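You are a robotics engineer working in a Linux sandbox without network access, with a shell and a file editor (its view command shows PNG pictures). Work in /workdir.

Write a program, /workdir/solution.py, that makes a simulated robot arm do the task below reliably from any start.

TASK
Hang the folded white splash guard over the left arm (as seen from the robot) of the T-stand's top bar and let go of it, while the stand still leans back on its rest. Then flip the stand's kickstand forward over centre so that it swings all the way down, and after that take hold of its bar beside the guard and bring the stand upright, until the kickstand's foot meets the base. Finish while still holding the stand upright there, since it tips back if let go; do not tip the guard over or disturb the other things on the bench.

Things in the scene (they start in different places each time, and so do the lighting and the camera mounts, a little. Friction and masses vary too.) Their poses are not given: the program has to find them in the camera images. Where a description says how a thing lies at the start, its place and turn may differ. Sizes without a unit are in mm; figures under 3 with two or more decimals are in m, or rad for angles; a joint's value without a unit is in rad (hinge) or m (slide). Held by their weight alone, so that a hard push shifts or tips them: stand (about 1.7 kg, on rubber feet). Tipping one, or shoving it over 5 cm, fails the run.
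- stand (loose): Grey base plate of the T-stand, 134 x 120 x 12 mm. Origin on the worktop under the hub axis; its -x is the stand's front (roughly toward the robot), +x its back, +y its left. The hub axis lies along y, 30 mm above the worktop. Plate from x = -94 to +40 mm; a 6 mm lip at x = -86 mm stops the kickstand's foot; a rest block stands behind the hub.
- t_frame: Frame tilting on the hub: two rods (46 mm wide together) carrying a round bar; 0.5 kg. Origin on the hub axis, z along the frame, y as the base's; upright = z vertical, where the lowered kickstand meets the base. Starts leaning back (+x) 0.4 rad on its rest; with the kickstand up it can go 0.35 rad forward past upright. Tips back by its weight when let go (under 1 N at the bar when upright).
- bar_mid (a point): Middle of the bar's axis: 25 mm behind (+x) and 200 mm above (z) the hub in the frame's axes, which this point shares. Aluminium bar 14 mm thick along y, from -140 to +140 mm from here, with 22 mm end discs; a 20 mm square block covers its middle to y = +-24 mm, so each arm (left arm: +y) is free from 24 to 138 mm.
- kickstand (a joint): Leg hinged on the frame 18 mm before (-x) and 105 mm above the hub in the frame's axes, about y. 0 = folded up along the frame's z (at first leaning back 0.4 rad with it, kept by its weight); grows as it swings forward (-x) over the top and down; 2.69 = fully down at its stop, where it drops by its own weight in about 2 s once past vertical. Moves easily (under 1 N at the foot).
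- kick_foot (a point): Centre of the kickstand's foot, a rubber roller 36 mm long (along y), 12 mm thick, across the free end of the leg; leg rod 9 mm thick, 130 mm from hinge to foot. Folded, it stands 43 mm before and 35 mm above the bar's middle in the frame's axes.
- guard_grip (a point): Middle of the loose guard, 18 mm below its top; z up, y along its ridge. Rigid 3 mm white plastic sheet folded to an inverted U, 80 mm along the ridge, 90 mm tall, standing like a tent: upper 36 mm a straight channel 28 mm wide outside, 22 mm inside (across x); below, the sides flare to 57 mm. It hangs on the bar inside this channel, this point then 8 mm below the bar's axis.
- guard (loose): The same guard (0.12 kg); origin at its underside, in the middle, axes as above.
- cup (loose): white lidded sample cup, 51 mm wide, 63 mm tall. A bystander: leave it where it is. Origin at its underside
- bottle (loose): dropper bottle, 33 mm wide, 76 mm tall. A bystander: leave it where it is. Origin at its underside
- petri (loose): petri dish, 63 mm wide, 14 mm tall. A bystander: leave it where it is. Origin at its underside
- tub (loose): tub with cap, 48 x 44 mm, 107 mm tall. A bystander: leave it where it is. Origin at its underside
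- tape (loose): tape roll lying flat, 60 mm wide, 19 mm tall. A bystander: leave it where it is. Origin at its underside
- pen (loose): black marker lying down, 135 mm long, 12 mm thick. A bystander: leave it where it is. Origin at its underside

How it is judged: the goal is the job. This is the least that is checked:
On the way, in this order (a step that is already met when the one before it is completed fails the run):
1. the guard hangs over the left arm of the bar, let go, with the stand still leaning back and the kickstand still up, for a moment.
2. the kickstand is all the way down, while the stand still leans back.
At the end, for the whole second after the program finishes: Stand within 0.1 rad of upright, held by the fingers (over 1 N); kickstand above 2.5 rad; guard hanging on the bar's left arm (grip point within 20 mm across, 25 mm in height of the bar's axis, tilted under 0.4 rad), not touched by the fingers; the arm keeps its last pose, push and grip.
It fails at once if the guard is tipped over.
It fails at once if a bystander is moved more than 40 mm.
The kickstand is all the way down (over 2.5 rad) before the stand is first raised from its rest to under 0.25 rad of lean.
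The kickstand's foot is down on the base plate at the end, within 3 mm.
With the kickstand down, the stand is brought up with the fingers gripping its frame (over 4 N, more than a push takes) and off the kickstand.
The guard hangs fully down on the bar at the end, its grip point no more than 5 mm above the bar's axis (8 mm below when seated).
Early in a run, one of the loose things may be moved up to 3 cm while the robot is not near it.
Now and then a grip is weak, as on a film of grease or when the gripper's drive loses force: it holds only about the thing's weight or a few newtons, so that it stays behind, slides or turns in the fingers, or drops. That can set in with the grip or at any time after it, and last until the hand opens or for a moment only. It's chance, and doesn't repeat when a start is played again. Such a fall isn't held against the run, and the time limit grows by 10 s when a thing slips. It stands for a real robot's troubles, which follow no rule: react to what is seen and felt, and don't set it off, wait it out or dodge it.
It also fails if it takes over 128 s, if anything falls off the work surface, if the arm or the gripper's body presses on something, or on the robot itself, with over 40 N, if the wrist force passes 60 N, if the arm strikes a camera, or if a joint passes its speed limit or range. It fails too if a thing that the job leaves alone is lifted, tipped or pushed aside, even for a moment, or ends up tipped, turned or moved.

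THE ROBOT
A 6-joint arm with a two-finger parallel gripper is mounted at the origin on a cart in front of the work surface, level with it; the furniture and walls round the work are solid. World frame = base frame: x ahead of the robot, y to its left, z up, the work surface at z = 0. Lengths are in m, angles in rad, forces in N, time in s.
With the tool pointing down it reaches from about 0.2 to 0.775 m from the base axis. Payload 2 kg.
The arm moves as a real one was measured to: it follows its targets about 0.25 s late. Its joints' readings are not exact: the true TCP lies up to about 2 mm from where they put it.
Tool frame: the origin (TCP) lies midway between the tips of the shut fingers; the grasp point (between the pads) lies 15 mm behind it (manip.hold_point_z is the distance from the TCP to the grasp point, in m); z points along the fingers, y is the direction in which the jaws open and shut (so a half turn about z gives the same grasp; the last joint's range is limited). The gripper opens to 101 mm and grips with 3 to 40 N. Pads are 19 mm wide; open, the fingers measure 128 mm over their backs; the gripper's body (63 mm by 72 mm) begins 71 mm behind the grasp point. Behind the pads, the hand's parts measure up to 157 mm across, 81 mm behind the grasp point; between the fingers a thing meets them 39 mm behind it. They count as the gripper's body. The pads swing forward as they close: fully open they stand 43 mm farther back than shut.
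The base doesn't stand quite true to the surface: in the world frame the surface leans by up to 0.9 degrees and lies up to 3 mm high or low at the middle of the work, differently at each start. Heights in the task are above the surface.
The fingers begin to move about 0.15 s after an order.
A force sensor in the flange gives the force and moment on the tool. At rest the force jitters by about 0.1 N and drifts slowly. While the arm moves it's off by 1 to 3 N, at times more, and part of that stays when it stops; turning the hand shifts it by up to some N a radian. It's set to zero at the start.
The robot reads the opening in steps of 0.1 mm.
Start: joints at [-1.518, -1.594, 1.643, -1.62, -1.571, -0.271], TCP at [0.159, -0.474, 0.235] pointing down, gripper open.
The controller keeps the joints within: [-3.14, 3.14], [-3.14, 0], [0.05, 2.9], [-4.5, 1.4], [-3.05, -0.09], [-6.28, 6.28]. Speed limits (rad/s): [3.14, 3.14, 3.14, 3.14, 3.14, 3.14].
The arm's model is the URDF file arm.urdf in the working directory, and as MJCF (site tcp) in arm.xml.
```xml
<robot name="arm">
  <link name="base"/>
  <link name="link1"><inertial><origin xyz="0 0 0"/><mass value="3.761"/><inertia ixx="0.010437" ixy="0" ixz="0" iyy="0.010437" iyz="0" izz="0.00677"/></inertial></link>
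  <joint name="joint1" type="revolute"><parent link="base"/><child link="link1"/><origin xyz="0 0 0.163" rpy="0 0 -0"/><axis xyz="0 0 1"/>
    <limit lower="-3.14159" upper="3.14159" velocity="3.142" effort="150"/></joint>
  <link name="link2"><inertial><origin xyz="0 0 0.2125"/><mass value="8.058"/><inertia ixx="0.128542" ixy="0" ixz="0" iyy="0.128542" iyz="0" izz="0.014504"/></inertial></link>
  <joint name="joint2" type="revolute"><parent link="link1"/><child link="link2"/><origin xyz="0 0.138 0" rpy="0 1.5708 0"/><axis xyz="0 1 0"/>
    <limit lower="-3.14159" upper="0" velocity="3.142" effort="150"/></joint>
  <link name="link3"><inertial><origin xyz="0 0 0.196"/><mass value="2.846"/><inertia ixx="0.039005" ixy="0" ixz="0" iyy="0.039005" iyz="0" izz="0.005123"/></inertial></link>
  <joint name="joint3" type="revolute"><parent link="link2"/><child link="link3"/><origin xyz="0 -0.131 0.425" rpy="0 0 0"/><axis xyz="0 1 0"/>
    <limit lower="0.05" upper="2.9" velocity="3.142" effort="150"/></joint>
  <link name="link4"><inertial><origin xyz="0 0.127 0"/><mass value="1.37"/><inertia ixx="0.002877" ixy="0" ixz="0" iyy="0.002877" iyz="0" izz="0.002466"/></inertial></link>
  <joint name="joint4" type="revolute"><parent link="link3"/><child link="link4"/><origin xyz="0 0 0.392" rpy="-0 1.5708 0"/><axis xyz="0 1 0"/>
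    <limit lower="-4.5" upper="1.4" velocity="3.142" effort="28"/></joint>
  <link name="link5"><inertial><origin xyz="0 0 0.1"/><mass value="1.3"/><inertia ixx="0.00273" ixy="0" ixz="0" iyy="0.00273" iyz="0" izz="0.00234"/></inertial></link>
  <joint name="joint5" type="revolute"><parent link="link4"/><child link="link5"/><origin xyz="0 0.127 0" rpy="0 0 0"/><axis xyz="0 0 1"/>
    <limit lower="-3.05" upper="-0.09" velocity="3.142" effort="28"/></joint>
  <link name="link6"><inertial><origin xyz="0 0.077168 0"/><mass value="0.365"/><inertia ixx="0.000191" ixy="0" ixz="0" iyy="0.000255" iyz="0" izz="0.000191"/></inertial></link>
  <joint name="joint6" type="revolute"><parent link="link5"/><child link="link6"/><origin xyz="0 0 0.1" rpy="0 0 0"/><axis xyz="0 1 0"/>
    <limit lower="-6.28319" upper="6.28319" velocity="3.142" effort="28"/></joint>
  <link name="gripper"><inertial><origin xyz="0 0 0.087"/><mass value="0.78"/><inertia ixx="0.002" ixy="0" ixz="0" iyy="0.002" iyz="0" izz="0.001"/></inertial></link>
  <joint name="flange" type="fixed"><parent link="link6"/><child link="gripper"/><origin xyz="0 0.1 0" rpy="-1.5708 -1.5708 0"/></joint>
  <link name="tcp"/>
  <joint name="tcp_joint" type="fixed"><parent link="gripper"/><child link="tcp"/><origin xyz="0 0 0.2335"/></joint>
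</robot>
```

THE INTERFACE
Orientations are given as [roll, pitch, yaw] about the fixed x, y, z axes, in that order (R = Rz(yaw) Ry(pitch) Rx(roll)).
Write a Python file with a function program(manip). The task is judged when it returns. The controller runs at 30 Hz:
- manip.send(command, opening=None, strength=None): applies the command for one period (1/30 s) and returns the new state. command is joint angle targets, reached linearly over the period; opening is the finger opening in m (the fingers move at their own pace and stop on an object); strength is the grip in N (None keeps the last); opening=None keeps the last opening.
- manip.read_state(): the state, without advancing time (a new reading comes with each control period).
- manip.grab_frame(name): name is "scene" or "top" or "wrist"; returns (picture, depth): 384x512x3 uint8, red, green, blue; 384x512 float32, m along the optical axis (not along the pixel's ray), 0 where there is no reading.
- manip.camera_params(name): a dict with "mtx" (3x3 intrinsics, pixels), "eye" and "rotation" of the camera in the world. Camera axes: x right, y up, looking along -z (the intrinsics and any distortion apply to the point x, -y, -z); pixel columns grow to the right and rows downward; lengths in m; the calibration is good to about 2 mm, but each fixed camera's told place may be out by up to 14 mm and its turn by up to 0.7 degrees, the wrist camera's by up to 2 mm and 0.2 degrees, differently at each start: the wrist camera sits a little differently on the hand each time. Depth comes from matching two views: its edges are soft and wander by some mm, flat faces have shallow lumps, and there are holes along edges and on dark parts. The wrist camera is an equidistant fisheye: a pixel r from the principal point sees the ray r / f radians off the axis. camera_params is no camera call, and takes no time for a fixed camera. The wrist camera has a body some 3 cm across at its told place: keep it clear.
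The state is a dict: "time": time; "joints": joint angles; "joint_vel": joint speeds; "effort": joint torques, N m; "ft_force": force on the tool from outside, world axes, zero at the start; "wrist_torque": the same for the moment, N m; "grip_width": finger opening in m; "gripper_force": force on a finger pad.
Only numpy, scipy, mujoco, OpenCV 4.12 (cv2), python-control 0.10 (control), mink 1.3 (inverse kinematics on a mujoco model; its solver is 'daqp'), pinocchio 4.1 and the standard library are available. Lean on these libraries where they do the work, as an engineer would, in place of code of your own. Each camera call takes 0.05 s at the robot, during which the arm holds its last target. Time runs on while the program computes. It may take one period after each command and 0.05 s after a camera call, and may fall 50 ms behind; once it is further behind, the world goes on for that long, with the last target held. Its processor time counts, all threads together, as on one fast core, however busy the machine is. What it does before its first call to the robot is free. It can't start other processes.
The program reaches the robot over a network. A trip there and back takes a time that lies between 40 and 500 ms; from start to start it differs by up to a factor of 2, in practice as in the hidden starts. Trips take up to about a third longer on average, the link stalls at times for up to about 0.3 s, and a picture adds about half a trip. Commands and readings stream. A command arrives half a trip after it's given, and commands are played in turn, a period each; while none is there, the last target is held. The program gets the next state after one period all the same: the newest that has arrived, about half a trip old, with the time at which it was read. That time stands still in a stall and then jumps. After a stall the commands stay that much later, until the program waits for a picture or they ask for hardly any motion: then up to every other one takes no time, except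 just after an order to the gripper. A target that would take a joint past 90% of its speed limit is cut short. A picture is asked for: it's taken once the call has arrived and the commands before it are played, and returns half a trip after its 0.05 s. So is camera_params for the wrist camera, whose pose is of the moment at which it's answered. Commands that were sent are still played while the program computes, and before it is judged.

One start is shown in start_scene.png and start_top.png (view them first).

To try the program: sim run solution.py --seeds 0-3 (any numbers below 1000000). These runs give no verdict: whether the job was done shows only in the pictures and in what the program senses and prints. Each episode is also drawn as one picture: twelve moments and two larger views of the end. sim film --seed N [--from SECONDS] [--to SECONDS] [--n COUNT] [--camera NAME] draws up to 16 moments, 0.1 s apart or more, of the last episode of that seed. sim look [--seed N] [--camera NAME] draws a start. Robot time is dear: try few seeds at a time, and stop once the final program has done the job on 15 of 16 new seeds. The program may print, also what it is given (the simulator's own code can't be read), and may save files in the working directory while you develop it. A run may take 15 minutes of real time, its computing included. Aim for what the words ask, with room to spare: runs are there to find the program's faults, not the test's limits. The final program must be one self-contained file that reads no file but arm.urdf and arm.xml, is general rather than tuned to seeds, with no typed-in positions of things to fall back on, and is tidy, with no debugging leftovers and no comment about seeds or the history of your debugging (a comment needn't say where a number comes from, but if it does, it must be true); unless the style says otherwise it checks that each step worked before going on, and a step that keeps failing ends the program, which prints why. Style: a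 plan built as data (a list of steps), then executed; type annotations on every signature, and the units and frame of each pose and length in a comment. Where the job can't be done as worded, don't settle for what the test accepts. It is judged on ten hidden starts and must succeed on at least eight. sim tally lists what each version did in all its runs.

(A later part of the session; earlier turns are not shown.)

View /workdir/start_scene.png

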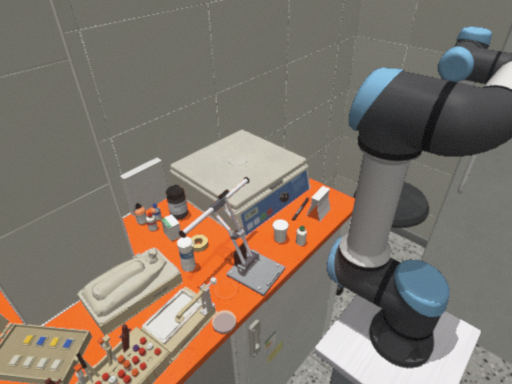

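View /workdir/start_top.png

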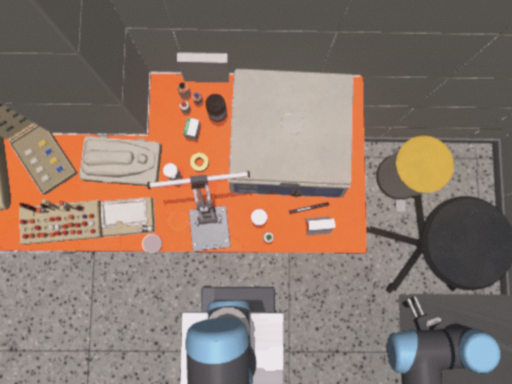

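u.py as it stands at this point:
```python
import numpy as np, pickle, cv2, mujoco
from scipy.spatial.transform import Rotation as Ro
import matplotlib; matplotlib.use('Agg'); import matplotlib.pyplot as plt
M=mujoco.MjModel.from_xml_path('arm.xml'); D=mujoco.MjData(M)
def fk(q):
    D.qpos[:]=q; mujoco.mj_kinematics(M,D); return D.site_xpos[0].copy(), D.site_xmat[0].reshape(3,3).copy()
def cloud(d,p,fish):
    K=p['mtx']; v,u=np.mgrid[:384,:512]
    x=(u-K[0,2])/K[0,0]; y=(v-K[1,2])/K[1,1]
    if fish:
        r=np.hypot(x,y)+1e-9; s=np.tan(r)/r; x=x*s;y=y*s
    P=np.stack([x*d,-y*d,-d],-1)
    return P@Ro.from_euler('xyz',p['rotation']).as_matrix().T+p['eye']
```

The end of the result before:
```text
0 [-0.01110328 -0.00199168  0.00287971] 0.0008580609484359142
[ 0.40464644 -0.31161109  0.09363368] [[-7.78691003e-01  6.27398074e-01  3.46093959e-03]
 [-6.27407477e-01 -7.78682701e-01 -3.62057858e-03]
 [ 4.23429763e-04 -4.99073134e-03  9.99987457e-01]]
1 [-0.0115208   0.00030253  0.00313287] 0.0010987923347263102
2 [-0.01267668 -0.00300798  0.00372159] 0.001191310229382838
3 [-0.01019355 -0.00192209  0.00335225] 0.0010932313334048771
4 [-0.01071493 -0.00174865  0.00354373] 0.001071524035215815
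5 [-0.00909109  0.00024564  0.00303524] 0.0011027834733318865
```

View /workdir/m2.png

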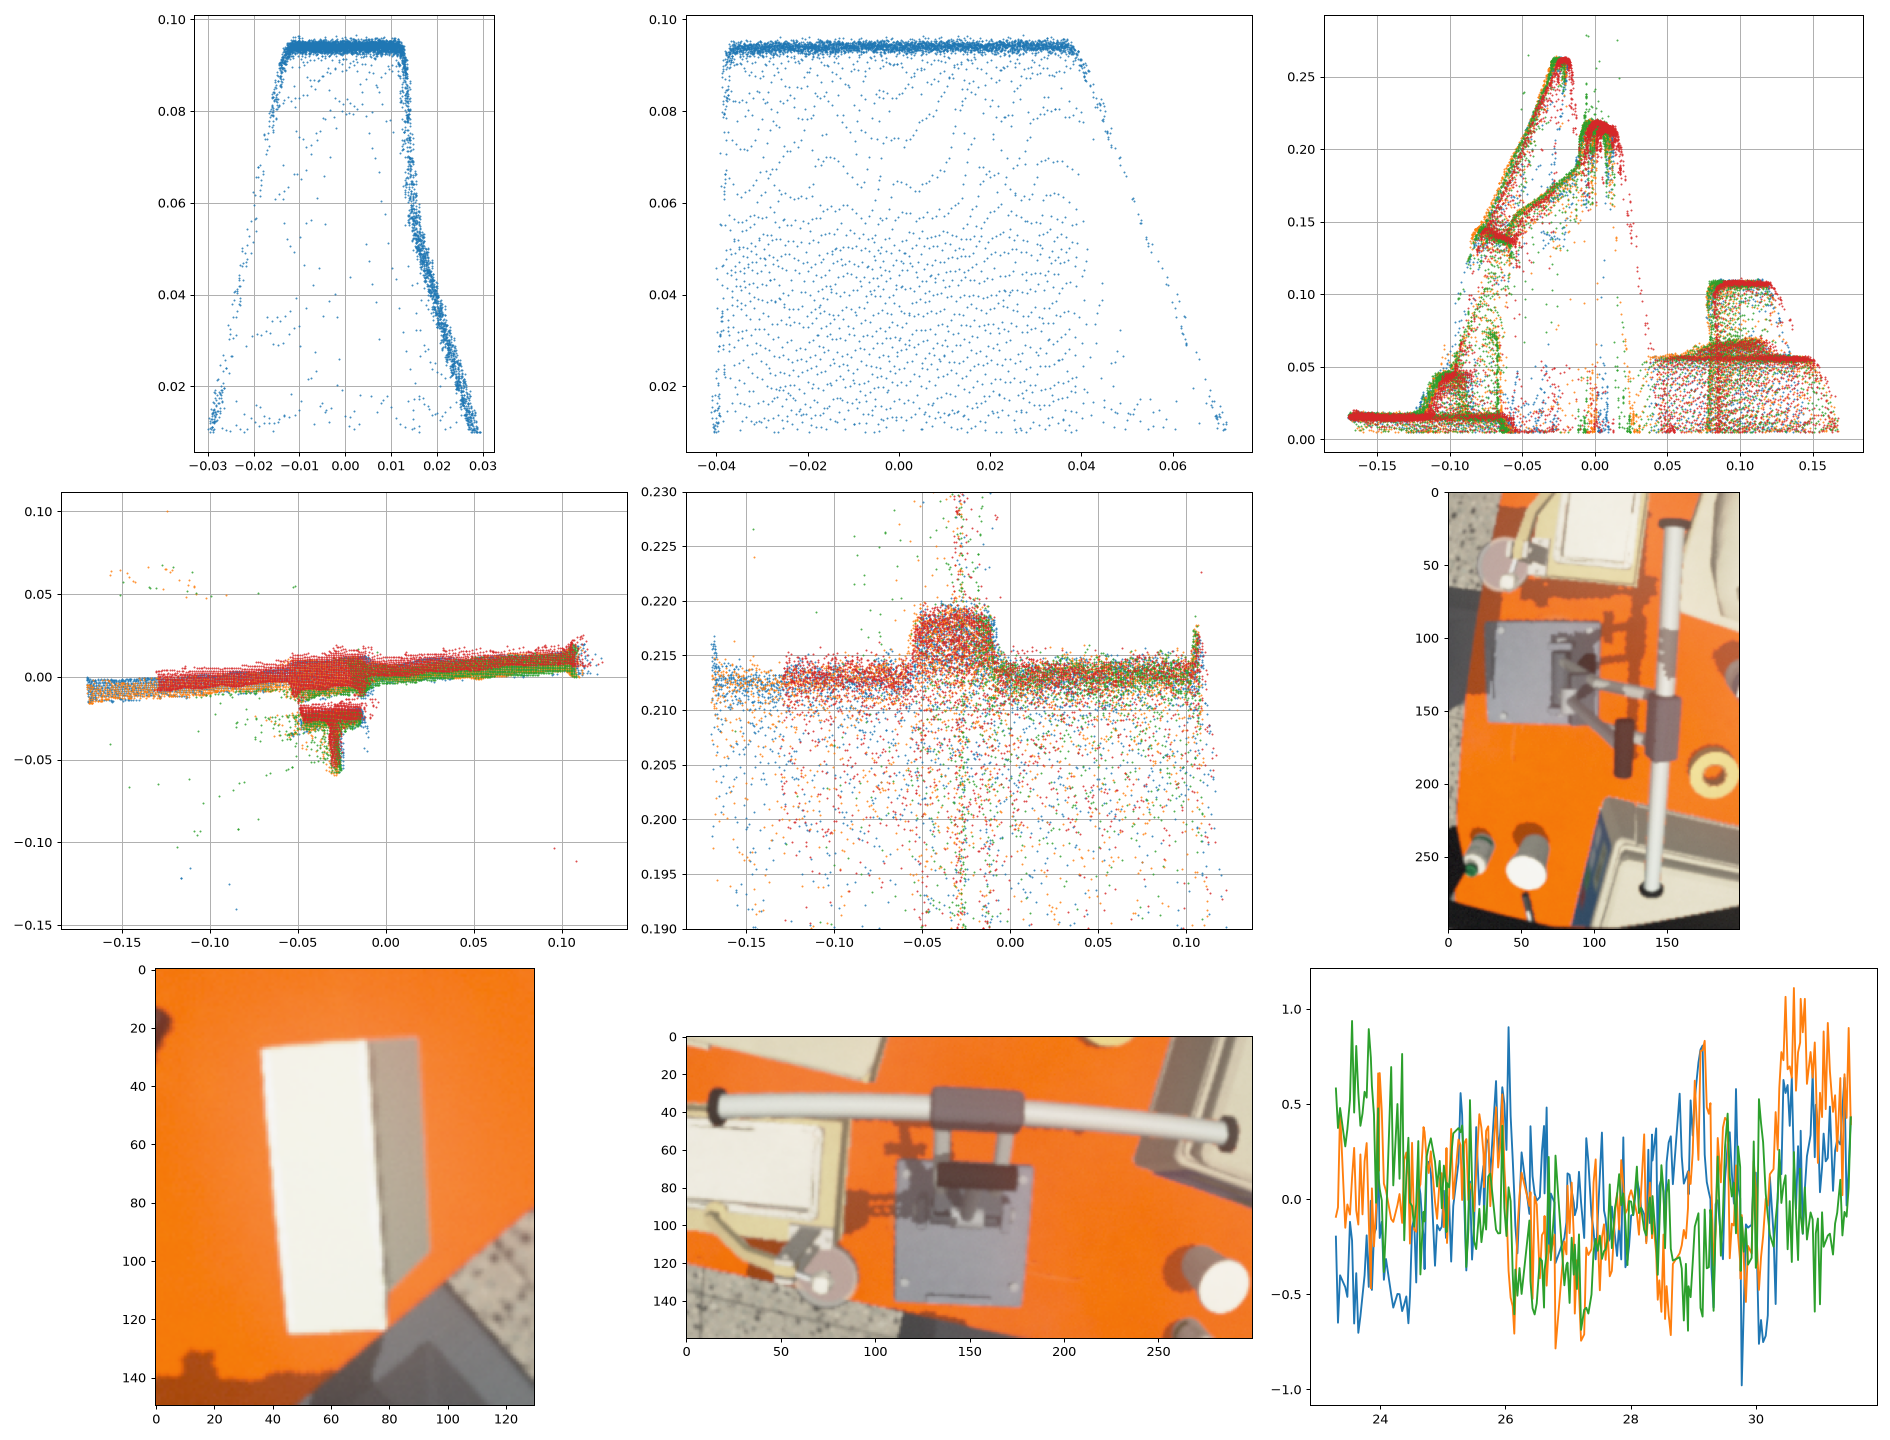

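```bash
cd /workdir; cat > solution.py <<'E'
"""Hang the splash guard on the T-stand, drop the kickstand and bring the stand upright.

Lengths are in m, angles in rad, forces in N, times in s. A pose is a 4x4 matrix. Frames:
  world  the robot's base: x ahead, y left, z up.
  tool   origin at the TCP, z along the fingers, y the jaws' direction, x toward the camera.
  stand  origin on the worktop under the hub, x to its back, y along the bar to the left, z up.
  ridge  origin in the middle of the guard's top face, x along the ridge, z up.
"""
from dataclasses import dataclass, field
from typing import Any, Callable, Iterator, Optional

import cv2
import mink
import mujoco
import numpy as np
from scipy.spatial.transform import Rotation

Array = np.ndarray
Pose = np.ndarray
Watch = Callable[[], None]

RATE = 30.0                     # Hz, controller
JOINT_SPEED = 1.8               # rad/s, fastest commanded
FAST, SLOW = 0.22, 0.06         # m/s, mean TCP speed in the open and near things
TURN_SPEED = 0.9                # rad/s, mean, of the tool
CREEP = 0.0025                  # m/s, of the bar while feeling for the foot's contact

# The stand; points are (x, z) pairs.
HUB = np.array([0.0, 0.030])            # m, stand frame
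BAR = np.array([0.025, 0.200])          # m, from the hub in the tilting frame's axes
HINGE = np.array([-0.018, 0.105])       # m, from the hub in the tilting frame's axes
REST_LEAN = 0.4                         # rad
BAR_RADIUS, BAR_HALF = 0.007, 0.140     # m
BLOCK_HALF, ARM_END = 0.024, 0.138      # m, stand y: the free part of an arm lies between
LEG, FOOT_RADIUS = 0.130, 0.006         # m
KICK_DOWN = 2.69                        # rad, the kickstand's stop

# The guard.
GUARD_LENGTH, GUARD_WIDTH, GUARD_HEIGHT = 0.080, 0.028, 0.090   # m, ridge frame x, y, z
SHEET = 0.003                           # m, thickness
GRIP_DEPTH = 0.018                      # m, grip point below the top face

# How the job is done.
HANG_Y = 0.078                  # m, stand y of the hung guard's middle
HOLD_Y = -0.046                 # m, stand y at which the bar is held, just past the block
CLEAR_Z = 0.345                 # m, TCP height at which the carried guard clears the stand
GUARD_OPENING, BAR_OPENING = 0.052, 0.044       # m
GUARD_GRIP, BAR_GRIP = 25.0, 14.0               # N
FINGER_BACK = 0.014             # m, tool y from the TCP to the back of a shut fingertip
KICK_PUSH = 0.85                # rad, kickstand angle to push to (it is vertical at 0.4)
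FOOT_FORCE = 1.8                # N, rise in the bar's resistance that means the foot is down
BUMP_FORCE = 12.0               # N, an unexpected contact
TRIES = 4                       # failures of one step that end the program


class StepFailed(Exception):
    """A step did not have its effect; the message says what was seen or felt."""


def require(condition: bool, why: str) -> None:
    if not condition:
        raise StepFailed(why)


# ---------------------------------------------------------------- geometry

def pose(x: float = 0.0, y: float = 0.0, z: float = 0.0,
         roll: float = 0.0, pitch: float = 0.0, yaw: float = 0.0) -> Pose:
    """Pose from a position (m) and fixed-axis angles (rad), both in the parent frame."""
    result = np.eye(4)
    result[:3, :3] = Rotation.from_euler("xyz", [roll, pitch, yaw]).as_matrix()
    result[:3, 3] = x, y, z
    return result


def upright_pose(origin: Array, heading: Array, up: Array) -> Pose:
    """Pose at origin (m) with z along up and x as near to heading as that allows."""
    z = up / np.linalg.norm(up)
    y = np.cross(z, heading)
    y /= np.linalg.norm(y)
    result = np.eye(4)
    result[:3] = np.column_stack([np.cross(y, z), y, z, origin])
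    return result


def apply(frame: Pose, points: Array) -> Array:
    """Points (m) given in frame, in that frame's parent."""
    return points @ frame[:3, :3].T + frame[:3, 3]


def within(frame: Pose, points: Array) -> Array:
    """Points (m) given in frame's parent, in frame."""
    return (points - frame[:3, 3]) @ frame[:3, :3]


def in_box(points: Array, low: tuple[float, ...], high: tuple[float, ...]) -> Array:
    """Those points (m) that lie between two corners (m, in the points' frame)."""
    return points[np.all((points > low) & (points < high), axis=-1)]


def on_frame(point: Array, lean: float) -> Array:
    """Stand-frame (x, z), m, of a point of the tilting frame when that leans back by lean."""
    c, s = np.cos(lean), np.sin(lean)
    return HUB + np.array([[c, s], [-s, c]]) @ point


def foot_at(kick: float) -> Array:
    """Stand-frame (x, z), m, of the kickstand's foot at angle kick, the frame on its rest."""
    return on_frame(HINGE + LEG * np.array([-np.sin(kick), np.cos(kick)]), REST_LEAN)


def hand_at(x: float, y: float, z: float) -> Pose:
    """Tool pose with the TCP at x, y, z (m, stand frame): down, jaws across the bar,
    camera on the right."""
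    return pose(x, y, z, roll=np.pi, yaw=-np.pi / 2)


BAR_X, BAR_Z = on_frame(BAR, REST_LEAN)     # m, stand frame, the bar's axis at rest
HUNG_TOP = BAR_Z + BAR_RADIUS + SHEET       # m, stand z of the seated guard's top face


# ---------------------------------------------------------------- robot

class Robot:
    """Straight-line motion, gripper and cameras on top of the manip interface."""

    def __init__(self, manip: Any) -> None:
        model = mujoco.MjModel.from_xml_path("arm.xml")
        self.kinematics = mink.Configuration(model)
        self.task = mink.FrameTask("tcp", "site", position_cost=1.0, orientation_cost=1.0)
        self.limits = [mink.ConfigurationLimit(model)]
        self.manip = manip
        self.state = manip.read_state()
        self.command = np.array(self.state["joints"])
        self.home = self.tool()                                         # world
        wrist = manip.camera_params("wrist")
        self.wrist_mtx = wrist["mtx"]
        self.mount = np.linalg.inv(self.home) @ pose(*wrist["eye"], *wrist["rotation"])  # tool

    def forward(self, joints: Array) -> Pose:
        """World pose of the tool at these joint angles."""
        self.kinematics.update(joints)
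        return self.kinematics.get_transform_frame_to_world("tcp", "site").as_matrix()

    def tool(self) -> Pose:
        """World pose of the tool as last read."""
        return self.forward(self.state["joints"])

    def aim(self) -> Pose:
        """World pose of the tool as last commanded."""
        return self.forward(self.command)

    def tick(self, target: Optional[Pose] = None, watch: Optional[Watch] = None) -> None:
        """One control period toward a nearby world pose, or holding still."""
        goal = self.command
        if target is not None:
            self.kinematics.update(self.command)
            self.task.set_target(mink.SE3.from_matrix(target))
            for _ in range(3):
                step = mink.solve_ik(self.kinematics, [self.task], 1.0, "daqp",
                                     damping=1e-8, limits=self.limits)
                self.kinematics.integrate_inplace(step, 1.0)
            goal = self.kinematics.q
        periods = max(1, int(np.ceil(np.abs(goal - self.command).max() * RATE / JOINT_SPEED)))
        for self.command in np.linspace(self.command, goal, periods + 1)[1:]:
            self.state = self.manip.send(self.command)
            if watch:
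                watch()

    def follow(self, path: Callable[[float], Pose], duration: float,
               watch: Optional[Watch] = None) -> None:
        """Run through the world poses path(0) ... path(1), starting and stopping smoothly."""
        for s in np.linspace(0.0, 1.0, int(duration * RATE) + 2)[1:]:
            self.tick(path(s ** 3 * (10 - 15 * s + 6 * s * s)), watch)
        require(np.abs(self.aim() - path(1.0)).max() < 0.002, "the pose is out of reach")

    def move(self, target: Pose, speed: float = FAST, watch: Optional[Watch] = None) -> None:
        """Straight line to a world pose at a mean speed (m/s)."""
        start = self.aim()
        shift = target[:3, 3] - start[:3, 3]
        turn = Rotation.from_matrix(target[:3, :3] @ start[:3, :3].T).as_rotvec()

        def line(s: float) -> Pose:
            result = pose(*(start[:3, 3] + s * shift))
            result[:3, :3] = Rotation.from_rotvec(s * turn).as_matrix() @ start[:3, :3]
            return result

        length, angle = np.linalg.norm(shift), np.linalg.norm(turn)
        self.follow(line, max(length / speed, angle / TURN_SPEED, 2.5 * np.sqrt(length)), watch)

    def rise(self, height: float, watch: Optional[Watch] = None) -> None:
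        """Straight up to a world z (m) of the TCP, if it is lower."""
        start = self.aim()
        self.move(pose(z=max(0.0, height - start[2, 3])) @ start, watch=watch)

    def settle(self, watch: Optional[Watch] = None) -> None:
        """Hold until the arm has caught up with its commands."""
        for _ in range(int(2.5 * RATE)):
            self.tick(watch=watch)
            if (np.abs(self.state["joints"] - self.command).max() < 6e-4
                    and np.abs(self.state["joint_vel"]).max() < 6e-3):
                return

    def mean_force(self, duration: float, watch: Optional[Watch] = None) -> Array:
        """Hold still for a time (s); the mean force on the tool (N, world axes) meanwhile."""
        forces = []
        for _ in range(int(duration * RATE)):
            self.tick(watch=watch)
            forces.append(self.state["ft_force"])
        return np.mean(forces, axis=0)

    def order_fingers(self, opening: float, strength: Optional[float] = None) -> None:
        """Start the fingers toward an opening (m) without waiting for them."""
        self.state = self.manip.send(self.command, opening=opening, strength=strength)

    def fingers(self, opening: float, strength: Optional[float] = None) -> None:
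        """Move the fingers and wait until they reach the opening (m) or stop on something."""
        self.order_fingers(opening, strength)
        first, widths = self.state["grip_width"], {}
        for _ in range(int(3.0 * RATE)):
            self.tick()
            now, width = self.state["time"], self.state["grip_width"]
            widths[now] = width
            still = any(now - then > 0.25 and abs(width - was) < 3e-4
                        for then, was in widths.items())
            if abs(width - opening) < 1e-3 or (still and abs(width - first) > 1e-3):
                return

    def bump_watch(self) -> Watch:
        """A watch for unexpected contact; valid while the hand keeps its orientation."""
        zero = np.array(self.state["ft_force"])

        def watch() -> None:
            force = np.linalg.norm(self.state["ft_force"] - zero)
            require(force < BUMP_FORCE, f"the hand met something with {force:.0f} N")

        return watch

    def look_from_above(self) -> tuple[Array, Array]:
        """Picture and world points (m) of the top camera."""
        camera = self.manip.camera_params("top")
        picture, depth = self.manip.grab_frame("top")
        points = unproject(depth, camera["mtx"], fisheye=False)
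        return picture, apply(pose(*camera["eye"], *camera["rotation"]), points)

    def look(self) -> tuple[Array, Array]:
        """Picture and world points (m) of the wrist camera, once the arm is still."""
        self.settle()
        picture, depth = self.manip.grab_frame("wrist")
        self.tick()
        points = unproject(depth, self.wrist_mtx, fisheye=True)
        return picture, apply(self.tool() @ self.mount, points)


# ---------------------------------------------------------------- perception

def unproject(depth: Array, mtx: Array, fisheye: bool) -> Array:
    """Camera-frame point (m) of every pixel, NaN where there is no reading."""
    rows, columns = np.indices(depth.shape)
    x, y = (columns - mtx[0, 2]) / mtx[0, 0], (rows - mtx[1, 2]) / mtx[1, 1]
    if fisheye:
        angle = np.maximum(np.hypot(x, y), 1e-9)
        x, y = x * np.tan(angle) / angle, y * np.tan(angle) / angle
    return np.dstack([x, -y, -np.ones_like(x)]) * np.where(depth > 0, depth, np.nan)[..., None]


def fit_worktop(points: Array) -> Pose:
    """World pose of a frame whose xy plane is the worktop, from world points (m)."""
    near = points[::3, ::3].reshape(-1, 3)
    near = near[(np.abs(near[:, 2]) < 0.04) & (np.hypot(near[:, 0], near[:, 1]) > 0.3)]
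    require(len(near) > 200, "the worktop is not in view")
    counts, edges = np.histogram(near[:, 2], bins=20, range=(-0.04, 0.04))
    plane = np.array([0.0, 0.0, edges[counts.argmax()] + 0.002])
    terms = np.column_stack([near[:, :2], np.ones(len(near))])
    for band in (0.008, 0.006, 0.004, 0.003, 0.003):
        keep = np.abs(terms @ plane - near[:, 2]) < band
        plane = np.linalg.lstsq(terms[keep], near[keep, 2], rcond=None)[0]
    return upright_pose(np.array([0.0, 0.0, plane[2]]), np.array([1.0, 0.0, 0.0]),
                        np.array([-plane[0], -plane[1], 1.0]))


def blobs(mask: Array, gap: int, least: int) -> Iterator[Array]:
    """Masks of the regions of at least `least` pixels, bridging gaps under `gap` pixels."""
    joined = cv2.dilate(mask.astype(np.uint8), np.ones((gap, gap), np.uint8))
    labels = cv2.connectedComponents(joined)[1] * mask
    sizes = np.bincount(labels.ravel())
    for label in np.flatnonzero(sizes[1:] >= least) + 1:
        yield labels == label


def fit_line(points: Array) -> tuple[Array, Array]:
    """A point on (m) and the direction of the line through 2D or 3D points, despite strays."""
    line = cv2.fitLine((points * 1000).astype(np.float32), cv2.DIST_HUBER, 0, 0.01, 0.001)
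    direction, point = np.split(line.ravel().astype(float), 2)
    return point / 1000, direction


def fit_patch(points: Array) -> tuple[Pose, Array]:
    """Pose (x along the long side) and side lengths (m) of an evenly seen level rectangle."""
    middle = points.mean(axis=0)
    heading = np.linalg.svd((points - middle)[:, :2], full_matrices=False)[2][0]
    frame = pose(*middle[:2], np.median(points[:, 2]), yaw=np.arctan2(heading[1], heading[0]))
    low, high = np.percentile(within(frame, points)[:, :2], [2, 98], axis=0)
    return frame @ pose(*(low + high) / 2), (high - low) / 0.96


def find_guard(picture: Array, points: Array, blur: float) -> Optional[Pose]:
    """World pose of the standing guard's ridge; blur (m) is how well the camera sees sizes."""
    worktop = fit_worktop(points)
    points = within(worktop, points)
    best, least_misfit = None, 3.0
    for blob in blobs(points[..., 2] > GUARD_HEIGHT - 0.008 - 2 * blur, gap=2, least=40):
        top = blob & (points[..., 2] > np.percentile(points[blob, 2], 80) - 0.002 - 2 * blur)
        ridge, size = fit_patch(points[top])
        colour = np.median(picture[top], axis=0)
        errors = np.append(size, ridge[2, 3]) - (GUARD_LENGTH, GUARD_WIDTH, GUARD_HEIGHT)
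        misfit = np.linalg.norm(errors / (0.002 + blur))
        if misfit < least_misfit and colour.min() > 0.7 * colour.max():
            best, least_misfit = worktop @ ridge, misfit
    return best


def stand_under(middle: Array, along: Array, worktop: Pose) -> Pose:
    """World pose of the resting stand from its bar's middle (m) and direction, both as xy in
    the worktop's frame. The stand's back is the side away from the robot."""
    back = np.array([along[1], -along[0]])
    back *= np.sign(back @ middle)
    return worktop @ pose(*middle, yaw=np.arctan2(back[1], back[0])) @ pose(x=-BAR_X)


def find_stand(points: Array) -> Optional[Pose]:
    """Rough world pose of the resting stand, from the top camera's world points (m)."""
    worktop = fit_worktop(points)
    points = within(worktop, points)
    best, least_misfit = None, 0.05
    for blob in blobs(points[..., 2] > BAR_Z - 0.045, gap=7, least=60):
        part = points[blob]
        if np.percentile(part[:, 2], 98) > BAR_Z + 0.08:
            continue
        point, along = fit_line(part[:, :2])
        on_line = np.abs((part[:, :2] - point) @ (along[1], -along[0])) < 0.015
        low, high = np.percentile((part[on_line, :2] - point) @ along, [0.5, 99.5])
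        misfit = abs(high - low - 2 * BAR_HALF)
        if misfit < least_misfit:
            best, least_misfit = stand_under(point + along * (low + high) / 2, along, worktop), misfit
    return best


def refine_stand(points: Array, eye: Array, guess: Pose, free_to: float) -> Pose:
    """World pose of the resting stand from wrist-camera points seen from eye (m, world).
    The bar is taken to be bare up to stand y = free_to (m)."""
    worktop = fit_worktop(points)
    near = in_box(within(guess, points), (BAR_X - 0.07, -0.21, BAR_Z - 0.02),
                  (BAR_X + 0.07, free_to, BAR_Z + 0.03))
    near = within(worktop, apply(guess, near))
    top = near[np.abs(near[:, 2] - BAR_Z - BAR_RADIUS) < 0.005]
    require(len(top) > 200, "the bar is not in view")
    rays = top - within(worktop, eye)
    # The visible skin lies, on average, most of a radius in front of the axis.
    axis = top + 0.85 * BAR_RADIUS * rays / np.linalg.norm(rays, axis=1, keepdims=True)
    stand = stand_under(*fit_line(axis[:, :2]), worktop)
    block = in_box(within(stand, apply(worktop, near)),
                   (BAR_X - 0.012, -np.inf, BAR_Z + BAR_RADIUS + 0.0025),
                   (BAR_X + 0.012, np.inf, BAR_Z + 0.017))
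    require(len(block) > 60, "the bar's middle block is not in view")
    block = block[np.abs(block[:, 1] - np.median(block[:, 1])) < BLOCK_HALF + 0.006]
    stand = stand @ pose(y=np.percentile(block[:, 1], [5, 95]).mean())
    bare = within(stand, apply(worktop, axis))
    bare = bare[(np.abs(bare[:, 0] - BAR_X) < 0.012) & (np.abs(bare[:, 1]) > BLOCK_HALF + 0.004)]
    require(len(bare) > 150 and np.ptp(bare[:, 1]) > 0.07, "too little of the bar is in view")
    slope, offset = np.polyfit(bare[:, 1], bare[:, 0], 1)
    return stand @ pose(x=offset, yaw=-np.arctan(slope)) @ pose(x=-BAR_X)


def find_held_guard(picture: Array, points: Array) -> Optional[Pose]:
    """Pose of the held guard's ridge in the tool frame, from tool-frame points (m).
    Between the jaws it can only slide along tool x and z and turn about y."""
    bright = points[picture.min(axis=2) > 70]
    seen = in_box(bright, (-0.05, -0.02, -0.055), (0.08, 0.02, 0.025))
    strip = seen[np.abs(seen[:, 1]) < 0.007]
    if len(strip) < 150:
        return None
    face = strip[:, ::2]
    for band in (0.006, 0.003, 0.002):
        point, along = fit_line(face)
        face = strip[np.abs((strip[:, ::2] - point) @ (along[1], -along[0])) < band][:, ::2]
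        if len(face) < 100:
            return None
    along *= np.sign(along[0])
    frame = pose(point[0], 0.0, point[1], roll=np.pi, pitch=-np.arctan2(along[1], along[0]))
    top = within(frame, seen)
    top = top[np.abs(top[:, 2]) < 0.003]
    end = np.percentile(top[:, 0], 99)
    sides = np.percentile(top[top[:, 0] > end - 0.025, 1], [3, 97])
    return frame @ pose(x=end - GUARD_LENGTH / 2, y=sides.mean())


def hung_span(points: Array) -> Optional[Array]:
    """Stand y (m) of the ends of a guard seated on the left arm, from stand-frame points (m)."""
    top = in_box(points, (BAR_X - 0.022, BLOCK_HALF + 0.002, HUNG_TOP - 0.005),
                 (BAR_X + 0.022, ARM_END + 0.02, HUNG_TOP + 0.005))
    slices = np.round(top[:, 1] / 0.003)
    wide = [0.003 * n for n in np.unique(slices)
            if np.ptp(top[slices == n, 0]) > GUARD_WIDTH - 0.008]
    return np.array([wide[0], wide[-1]]) if 0.003 * len(wide) > 0.7 * GUARD_LENGTH else None


def kick_angle(points: Array) -> Optional[float]:
    """The kickstand's angle (rad) from stand-frame points (m), the frame on its rest."""
    near = in_box(points, (-0.13, -0.02, 0.03), (0.10, 0.02, 0.28))
    x, z = (near[:, ::2] - on_frame(HINGE, REST_LEAN)).T
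    angles = np.arctan2(-x, z) + REST_LEAN
    on_foot = (np.abs(np.hypot(x, z) - LEG) < FOOT_RADIUS + 0.002) & (angles > -0.2) & (angles < 2.9)
    return float(np.median(angles[on_foot])) if on_foot.sum() > 20 else None


# ---------------------------------------------------------------- the job

@dataclass
class Job:
    """The robot and what it has found out so far."""
    robot: Robot
    stand: Pose = field(default_factory=pose)   # world
    ridge: Pose = field(default_factory=pose)   # world, the guard standing on the bench
    held: Pose = field(default_factory=pose)    # tool frame, the ridge while in the hand
    lean: float = REST_LEAN                     # rad, to which the held frame has been led


def pick_pose(job: Job) -> Pose:
    """World pose of the tool with its grasp point on the standing guard's grip point."""
    return job.ridge @ pose(z=-GRIP_DEPTH - job.robot.manip.hold_point_z, roll=np.pi)


def hang_pose(job: Job, gap: float) -> Pose:
    """World pose of the tool that holds the guard level, gap (m) above its seat on the bar."""
    ridge = job.stand @ pose(BAR_X, HANG_Y, HUNG_TOP + gap, yaw=-np.pi / 2)
    return ridge @ np.linalg.inv(job.held)


def bar_pose(job: Job, lean: float) -> Pose:
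    """World pose of the tool holding the bar at a lean (rad). The hand stays vertical, the
    round bar turning between the pads, so that the force sensor's zero stays put."""
    x, z = on_frame(BAR, lean)
    return job.stand @ hand_at(x, HOLD_Y, z - job.robot.manip.hold_point_z)


def set_ridge(job: Job, ridge: Optional[Pose]) -> None:
    """Note the guard's world pose, its x turned to the stand's right as it will hang."""
    require(ridge is not None, "no standing guard is in view")
    job.ridge = ridge @ pose(yaw=np.pi * float(ridge[:3, 0] @ job.stand[:3, 1] > 0))


def measure_held(job: Job, picture: Array, points: Array) -> None:
    """Update the guard's pose in the hand from a wrist view (world points, m)."""
    held = find_held_guard(picture, within(job.robot.tool(), points))
    require(held is not None, "the guard is not in the hand")
    job.held = held


def survey(job: Job) -> None:
    picture, points = job.robot.look_from_above()
    stand = find_stand(points)
    require(stand is not None, "the stand is not in view")
    job.stand = stand
    set_ridge(job, find_guard(picture, points, blur=0.006))


def inspect_guard(job: Job) -> None:
    robot = job.robot
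    view = job.ridge @ pose(x=-0.045, z=0.07, roll=np.pi)
    robot.order_fingers(GUARD_OPENING)
    robot.move(view)
    set_ridge(job, find_guard(*robot.look(), blur=0.001))


def grip_guard(job: Job) -> None:
    robot = job.robot
    robot.move(pose(z=0.05) @ pick_pose(job))
    robot.settle()
    watch = robot.bump_watch()
    robot.move(pick_pose(job), SLOW, watch)
    robot.settle(watch)
    robot.fingers(0.0, GUARD_GRIP)


def check_guard_grip(job: Job) -> None:
    width, force = job.robot.state["grip_width"], job.robot.state["gripper_force"]
    require(abs(width - GUARD_WIDTH) < 0.004, f"the fingers stopped at {1000 * width:.0f} mm")
    require(force > 0.5 * GUARD_GRIP, f"the grip is only {force:.1f} N")


def lift_guard(job: Job) -> None:
    job.robot.move(pose(z=0.02) @ pick_pose(job), SLOW)
    measure_held(job, *job.robot.look())


def check_lifted(job: Job) -> None:
    check_guard_grip(job)
    slip = np.linalg.inv(job.ridge) @ pick_pose(job) @ job.held
    require(abs(slip[2, 3]) < 0.005 and abs(slip[2, 0]) < 0.1, "the guard slid in the fingers")


def set_guard_back(job: Job) -> None:
    robot = job.robot
    robot.move(pick_pose(job), SLOW)
    robot.settle()
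    robot.fingers(GUARD_OPENING)
    robot.move(pose(z=0.08) @ robot.aim())


def carry_guard(job: Job) -> None:
    robot = job.robot
    robot.rise(CLEAR_Z)
    robot.move(job.stand @ hand_at(BAR_X - 0.05, 0.04, CLEAR_Z))
    picture, points = robot.look()
    measure_held(job, picture, points)
    eye = apply(robot.tool(), robot.mount[:3, 3])
    job.stand = refine_stand(points, eye, job.stand, free_to=0.21)


def straddle_bar(job: Job) -> None:
    robot = job.robot
    robot.move(hang_pose(job, 0.13))
    watch = robot.bump_watch()
    robot.move(hang_pose(job, 0.03), 0.08, watch)
    measure_held(job, *robot.look())


def hang_guard(job: Job) -> None:
    robot = job.robot
    watch = robot.bump_watch()
    robot.move(hang_pose(job, 0.001), 0.03, watch)
    robot.settle(watch)
    robot.fingers(GUARD_OPENING)
    robot.rise(HUNG_TOP + 0.04)


def look_at_stand(job: Job, x: float, y: float) -> Array:
    """Stand-frame points (m) seen with the TCP over stand x, y (m)."""
    job.robot.move(job.stand @ hand_at(x, y, 0.31))
    return within(job.stand, job.robot.look()[1])


def check_hung(job: Job) -> None:
    span = hung_span(look_at_stand(job, BAR_X, HANG_Y + 0.055))
    require(span is not None, "the guard is not seated on the left arm")


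def flip_kickstand(job: Job) -> None:
    robot = job.robot

    def behind_foot(kick: float, gap: float = 0.0) -> Pose:
        x, z = foot_at(kick)
        return job.stand @ hand_at(x + FOOT_RADIUS + FINGER_BACK + gap, 0.0, z - 0.011)

    robot.order_fingers(0.0, 10.0)
    robot.move(pose(z=0.045) @ behind_foot(0.0, 0.014))
    robot.fingers(0.0)
    watch = robot.bump_watch()
    robot.move(behind_foot(0.0, 0.014), SLOW, watch)
    robot.follow(lambda s: behind_foot(s * KICK_PUSH, 0.014 * (1 - s)), 2.6, watch)
    robot.rise(0.31)
    robot.order_fingers(0.09)


def check_kickstand(job: Job) -> None:
    robot = job.robot
    for _ in range(3):
        points = look_at_stand(job, 0.0, 0.035)
        angle = kick_angle(points)
        if angle is not None and angle > KICK_DOWN - 0.1:
            eye = apply(robot.tool(), robot.mount[:3, 3])
            job.stand = refine_stand(apply(job.stand, points), eye, job.stand, BLOCK_HALF + 0.006)
            return
    raise StepFailed("the kickstand is not down")


def grip_bar(job: Job) -> None:
    robot = job.robot
    # Slightly forward: the frame gives that way, whereas its rest does not.
    job.lean = REST_LEAN - 0.01
    grip = bar_pose(job, job.lean)
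    robot.order_fingers(BAR_OPENING)
    robot.move(pose(z=0.05) @ grip)
    robot.fingers(BAR_OPENING)
    watch = robot.bump_watch()
    robot.move(grip, SLOW, watch)
    robot.settle(watch)
    robot.fingers(0.0, BAR_GRIP)


def check_bar_grip(job: Job) -> None:
    width, force = job.robot.state["grip_width"], job.robot.state["gripper_force"]
    require(abs(width - 2 * BAR_RADIUS) < 0.004, f"the fingers are at {1000 * width:.0f} mm")
    require(force > 0.5 * BAR_GRIP, f"the grip is only {force:.1f} N")


def lead_frame(job: Job, lean: float, duration: float, watch: Optional[Watch] = None) -> None:
    """Swing the held frame about its hub to a lean (rad) in a time (s)."""
    start = job.lean

    def arc(s: float) -> Pose:
        job.lean = start + s * (lean - start)
        return bar_pose(job, job.lean)

    job.robot.follow(arc, duration, watch)


def raise_stand(job: Job) -> None:
    robot = job.robot
    bump = robot.bump_watch()

    def watch() -> None:
        bump()
        check_bar_grip(job)

    lead_frame(job, 0.035, 3.0, watch)
    robot.settle(watch)
    zero = robot.mean_force(0.4, watch)
    pushes = []
    while len(pushes) < 5 or np.mean(pushes[-5:]) < FOOT_FORCE:
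        require(job.lean > -0.05, "the kickstand's foot did not meet the base")
        job.lean -= CREEP / BAR[1] / RATE
        robot.tick(bar_pose(job, job.lean), watch)
        pushes.append((robot.state["ft_force"] - zero) @ job.stand[:3, 0])
    # The commands are ahead of the arm: go back to where it was when the foot was felt.
    ahead = within(job.stand, robot.tool()[:3, 3]) - within(job.stand, robot.aim()[:3, 3])
    lead_frame(job, job.lean + ahead[0] / BAR[1], 0.2, watch)
    robot.settle(watch)
    print("final push", (robot.mean_force(0.5, watch) - zero) @ job.stand[:3, :3], job.lean)


def let_bar_go(job: Job) -> None:
    robot = job.robot
    lead_frame(job, REST_LEAN - 0.01, 0.3 + 6.0 * abs(REST_LEAN - job.lean))
    robot.settle()
    robot.fingers(BAR_OPENING)
    robot.rise(0.31)


def nothing(job: Job) -> None:
    """For a step that checks itself as it goes, or that leaves nothing to undo."""


@dataclass(frozen=True)
class Step:
    name: str
    act: Callable[[Job], None]
    check: Callable[[Job], None]    # raises StepFailed unless the step had its effect
    undo: Callable[[Job], None]     # after a failure: makes it safe to go on from `resume`
    resume: str


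PLAN = [
    Step("survey", survey, nothing, nothing, "survey"),
    Step("inspect guard", inspect_guard, nothing, nothing, "inspect guard"),
    Step("grip guard", grip_guard, check_guard_grip, set_guard_back, "inspect guard"),
    Step("lift guard", lift_guard, check_lifted, set_guard_back, "inspect guard"),
    Step("carry guard", carry_guard, check_guard_grip, nothing, "carry guard"),
    Step("straddle bar", straddle_bar, nothing, nothing, "straddle bar"),
    Step("hang guard", hang_guard, check_hung, nothing, "hang guard"),
    Step("flip kickstand", flip_kickstand, check_kickstand, nothing, "flip kickstand"),
    Step("grip bar", grip_bar, check_bar_grip, let_bar_go, "grip bar"),
    Step("raise stand", raise_stand, check_bar_grip, let_bar_go, "grip bar"),
]


def program(manip: Any) -> None:
    job = Job(Robot(manip))
    names = [step.name for step in PLAN]
    failures = dict.fromkeys(names, 0)
    index = 0
    while index < len(PLAN):
        step = PLAN[index]
        try:
            step.act(job)
            step.check(job)
            print(f"{job.robot.state['time']:5.1f} s  {step.name}: done")
            index += 1
        except StepFailed as why:
            print(f"{job.robot.state['time']:5.1f} s  {step.name}: {why}")
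            failures[step.name] += 1
            if failures[step.name] >= TRIES:
                print(f"Giving up: '{step.name}' keeps failing: {why}")
                return
            step.undo(job)
            index = names.index(step.resume)
E
cat > dbg_tail.py <<'E'

import pickle as _pk, time as _tm, os as _os
class _Spy:
    def __init__(s,m): s.m=m; s.log=[]; s.fr=[]; s.hold_point_z=m.hold_point_z; s.par={}
    def send(s,c,**k):
        st=s.m.send(c,**k); s.log.append((np.array(c),k,st)); return st
    def read_state(s): return s.m.read_state()
    def camera_params(s,n):
        p=s.m.camera_params(n); s.par[n]=(p,s.m.read_state()); return p
    def grab_frame(s,n):
        im,d=s.m.grab_frame(n); s.fr.append((n,im,d,len(s.log))); return im,d
def _wrap(name,fmt):
    f=globals()[name]
    def g(*a,**k):
        r=f(*a,**k); print('   ',name,None if r is None else fmt(r)); return r
    globals()[name]=g
_P=lambda T:(np.round(T[:3,3]*1000,1).tolist(),np.round(Rotation.from_matrix(T[:3,:3]).as_euler('xyz'),3).tolist())
for _n in ['find_guard','find_stand','refine_stand','find_held_guard']: _wrap(_n,_P)
for _n in ['hung_span','kick_angle']: _wrap(_n,lambda r:np.round(r,3))
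_program=program
def program(manip):
    s=_Spy(manip)
    try: _program(s)
    finally:
        nm='d/r_%s.pkl'%(str(s.par['top'][0]['eye'][0])[2:8]); print(nm)
        _pk.dump((s.log,s.fr,s.par),open(nm,'wb'))
E
cat > t0.py <<'E'
from u import *
import solution as S
P=lambda T:None if T is None else (np.round(T[:3,3]*1000,1).tolist(),np.round(Ro.from_matrix(T[:3,:3]).as_euler('xyz'),3).tolist())
o=pickle.load(open('d/cap0.pkl','rb'));im,d,p=o['top']
pts=S.apply(S.pose(*p['eye'],*p['rotation']),S.unproject(d,p['mtx'],False))
st=S.find_stand(pts);print(P(st),P(S.find_guard(im,pts,.006)))
o,log=pickle.load(open('d/cap1.pkl','rb'))
for i,(im,d,p,s) in enumerate(o):
    pts=S.apply(S.pose(*p['eye'],*p['rotation']),S.unproject(d,p['mtx'],True))
    if i==0: print(P(S.find_guard(im,pts,.001)))
    elif i!=2:
        r=S.refine_stand(pts,p['eye'],st,.21);print(P(r),S.kick_angle(S.within(r,pts)),S.hung_span(S.within(r,pts)))
E
python t0.py
```

```text
([450.2, 170.8, 3.7], [0.008, 0.008, 0.199]) ([394.7, -293.1, 84.6], [0.001, -0.011, 2.396])
([404.6, -311.3, 94.0], [0.008, -0.008, 2.464])
([456.5, 153.6, 3.1], [0.002, 0.011, 0.172]) 0.009800003380021044 None
([456.1, 149.9, 3.1], [-0.0, 0.01, 0.171]) 0.015426404264824 None
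([452.6, 160.0, 3.3], [-0.0, 0.011, 0.156]) 0.005955354460138174 None
([460.5, 151.7, 3.0], [0.002, 0.009, 0.171]) 0.017694239673923806 None
```

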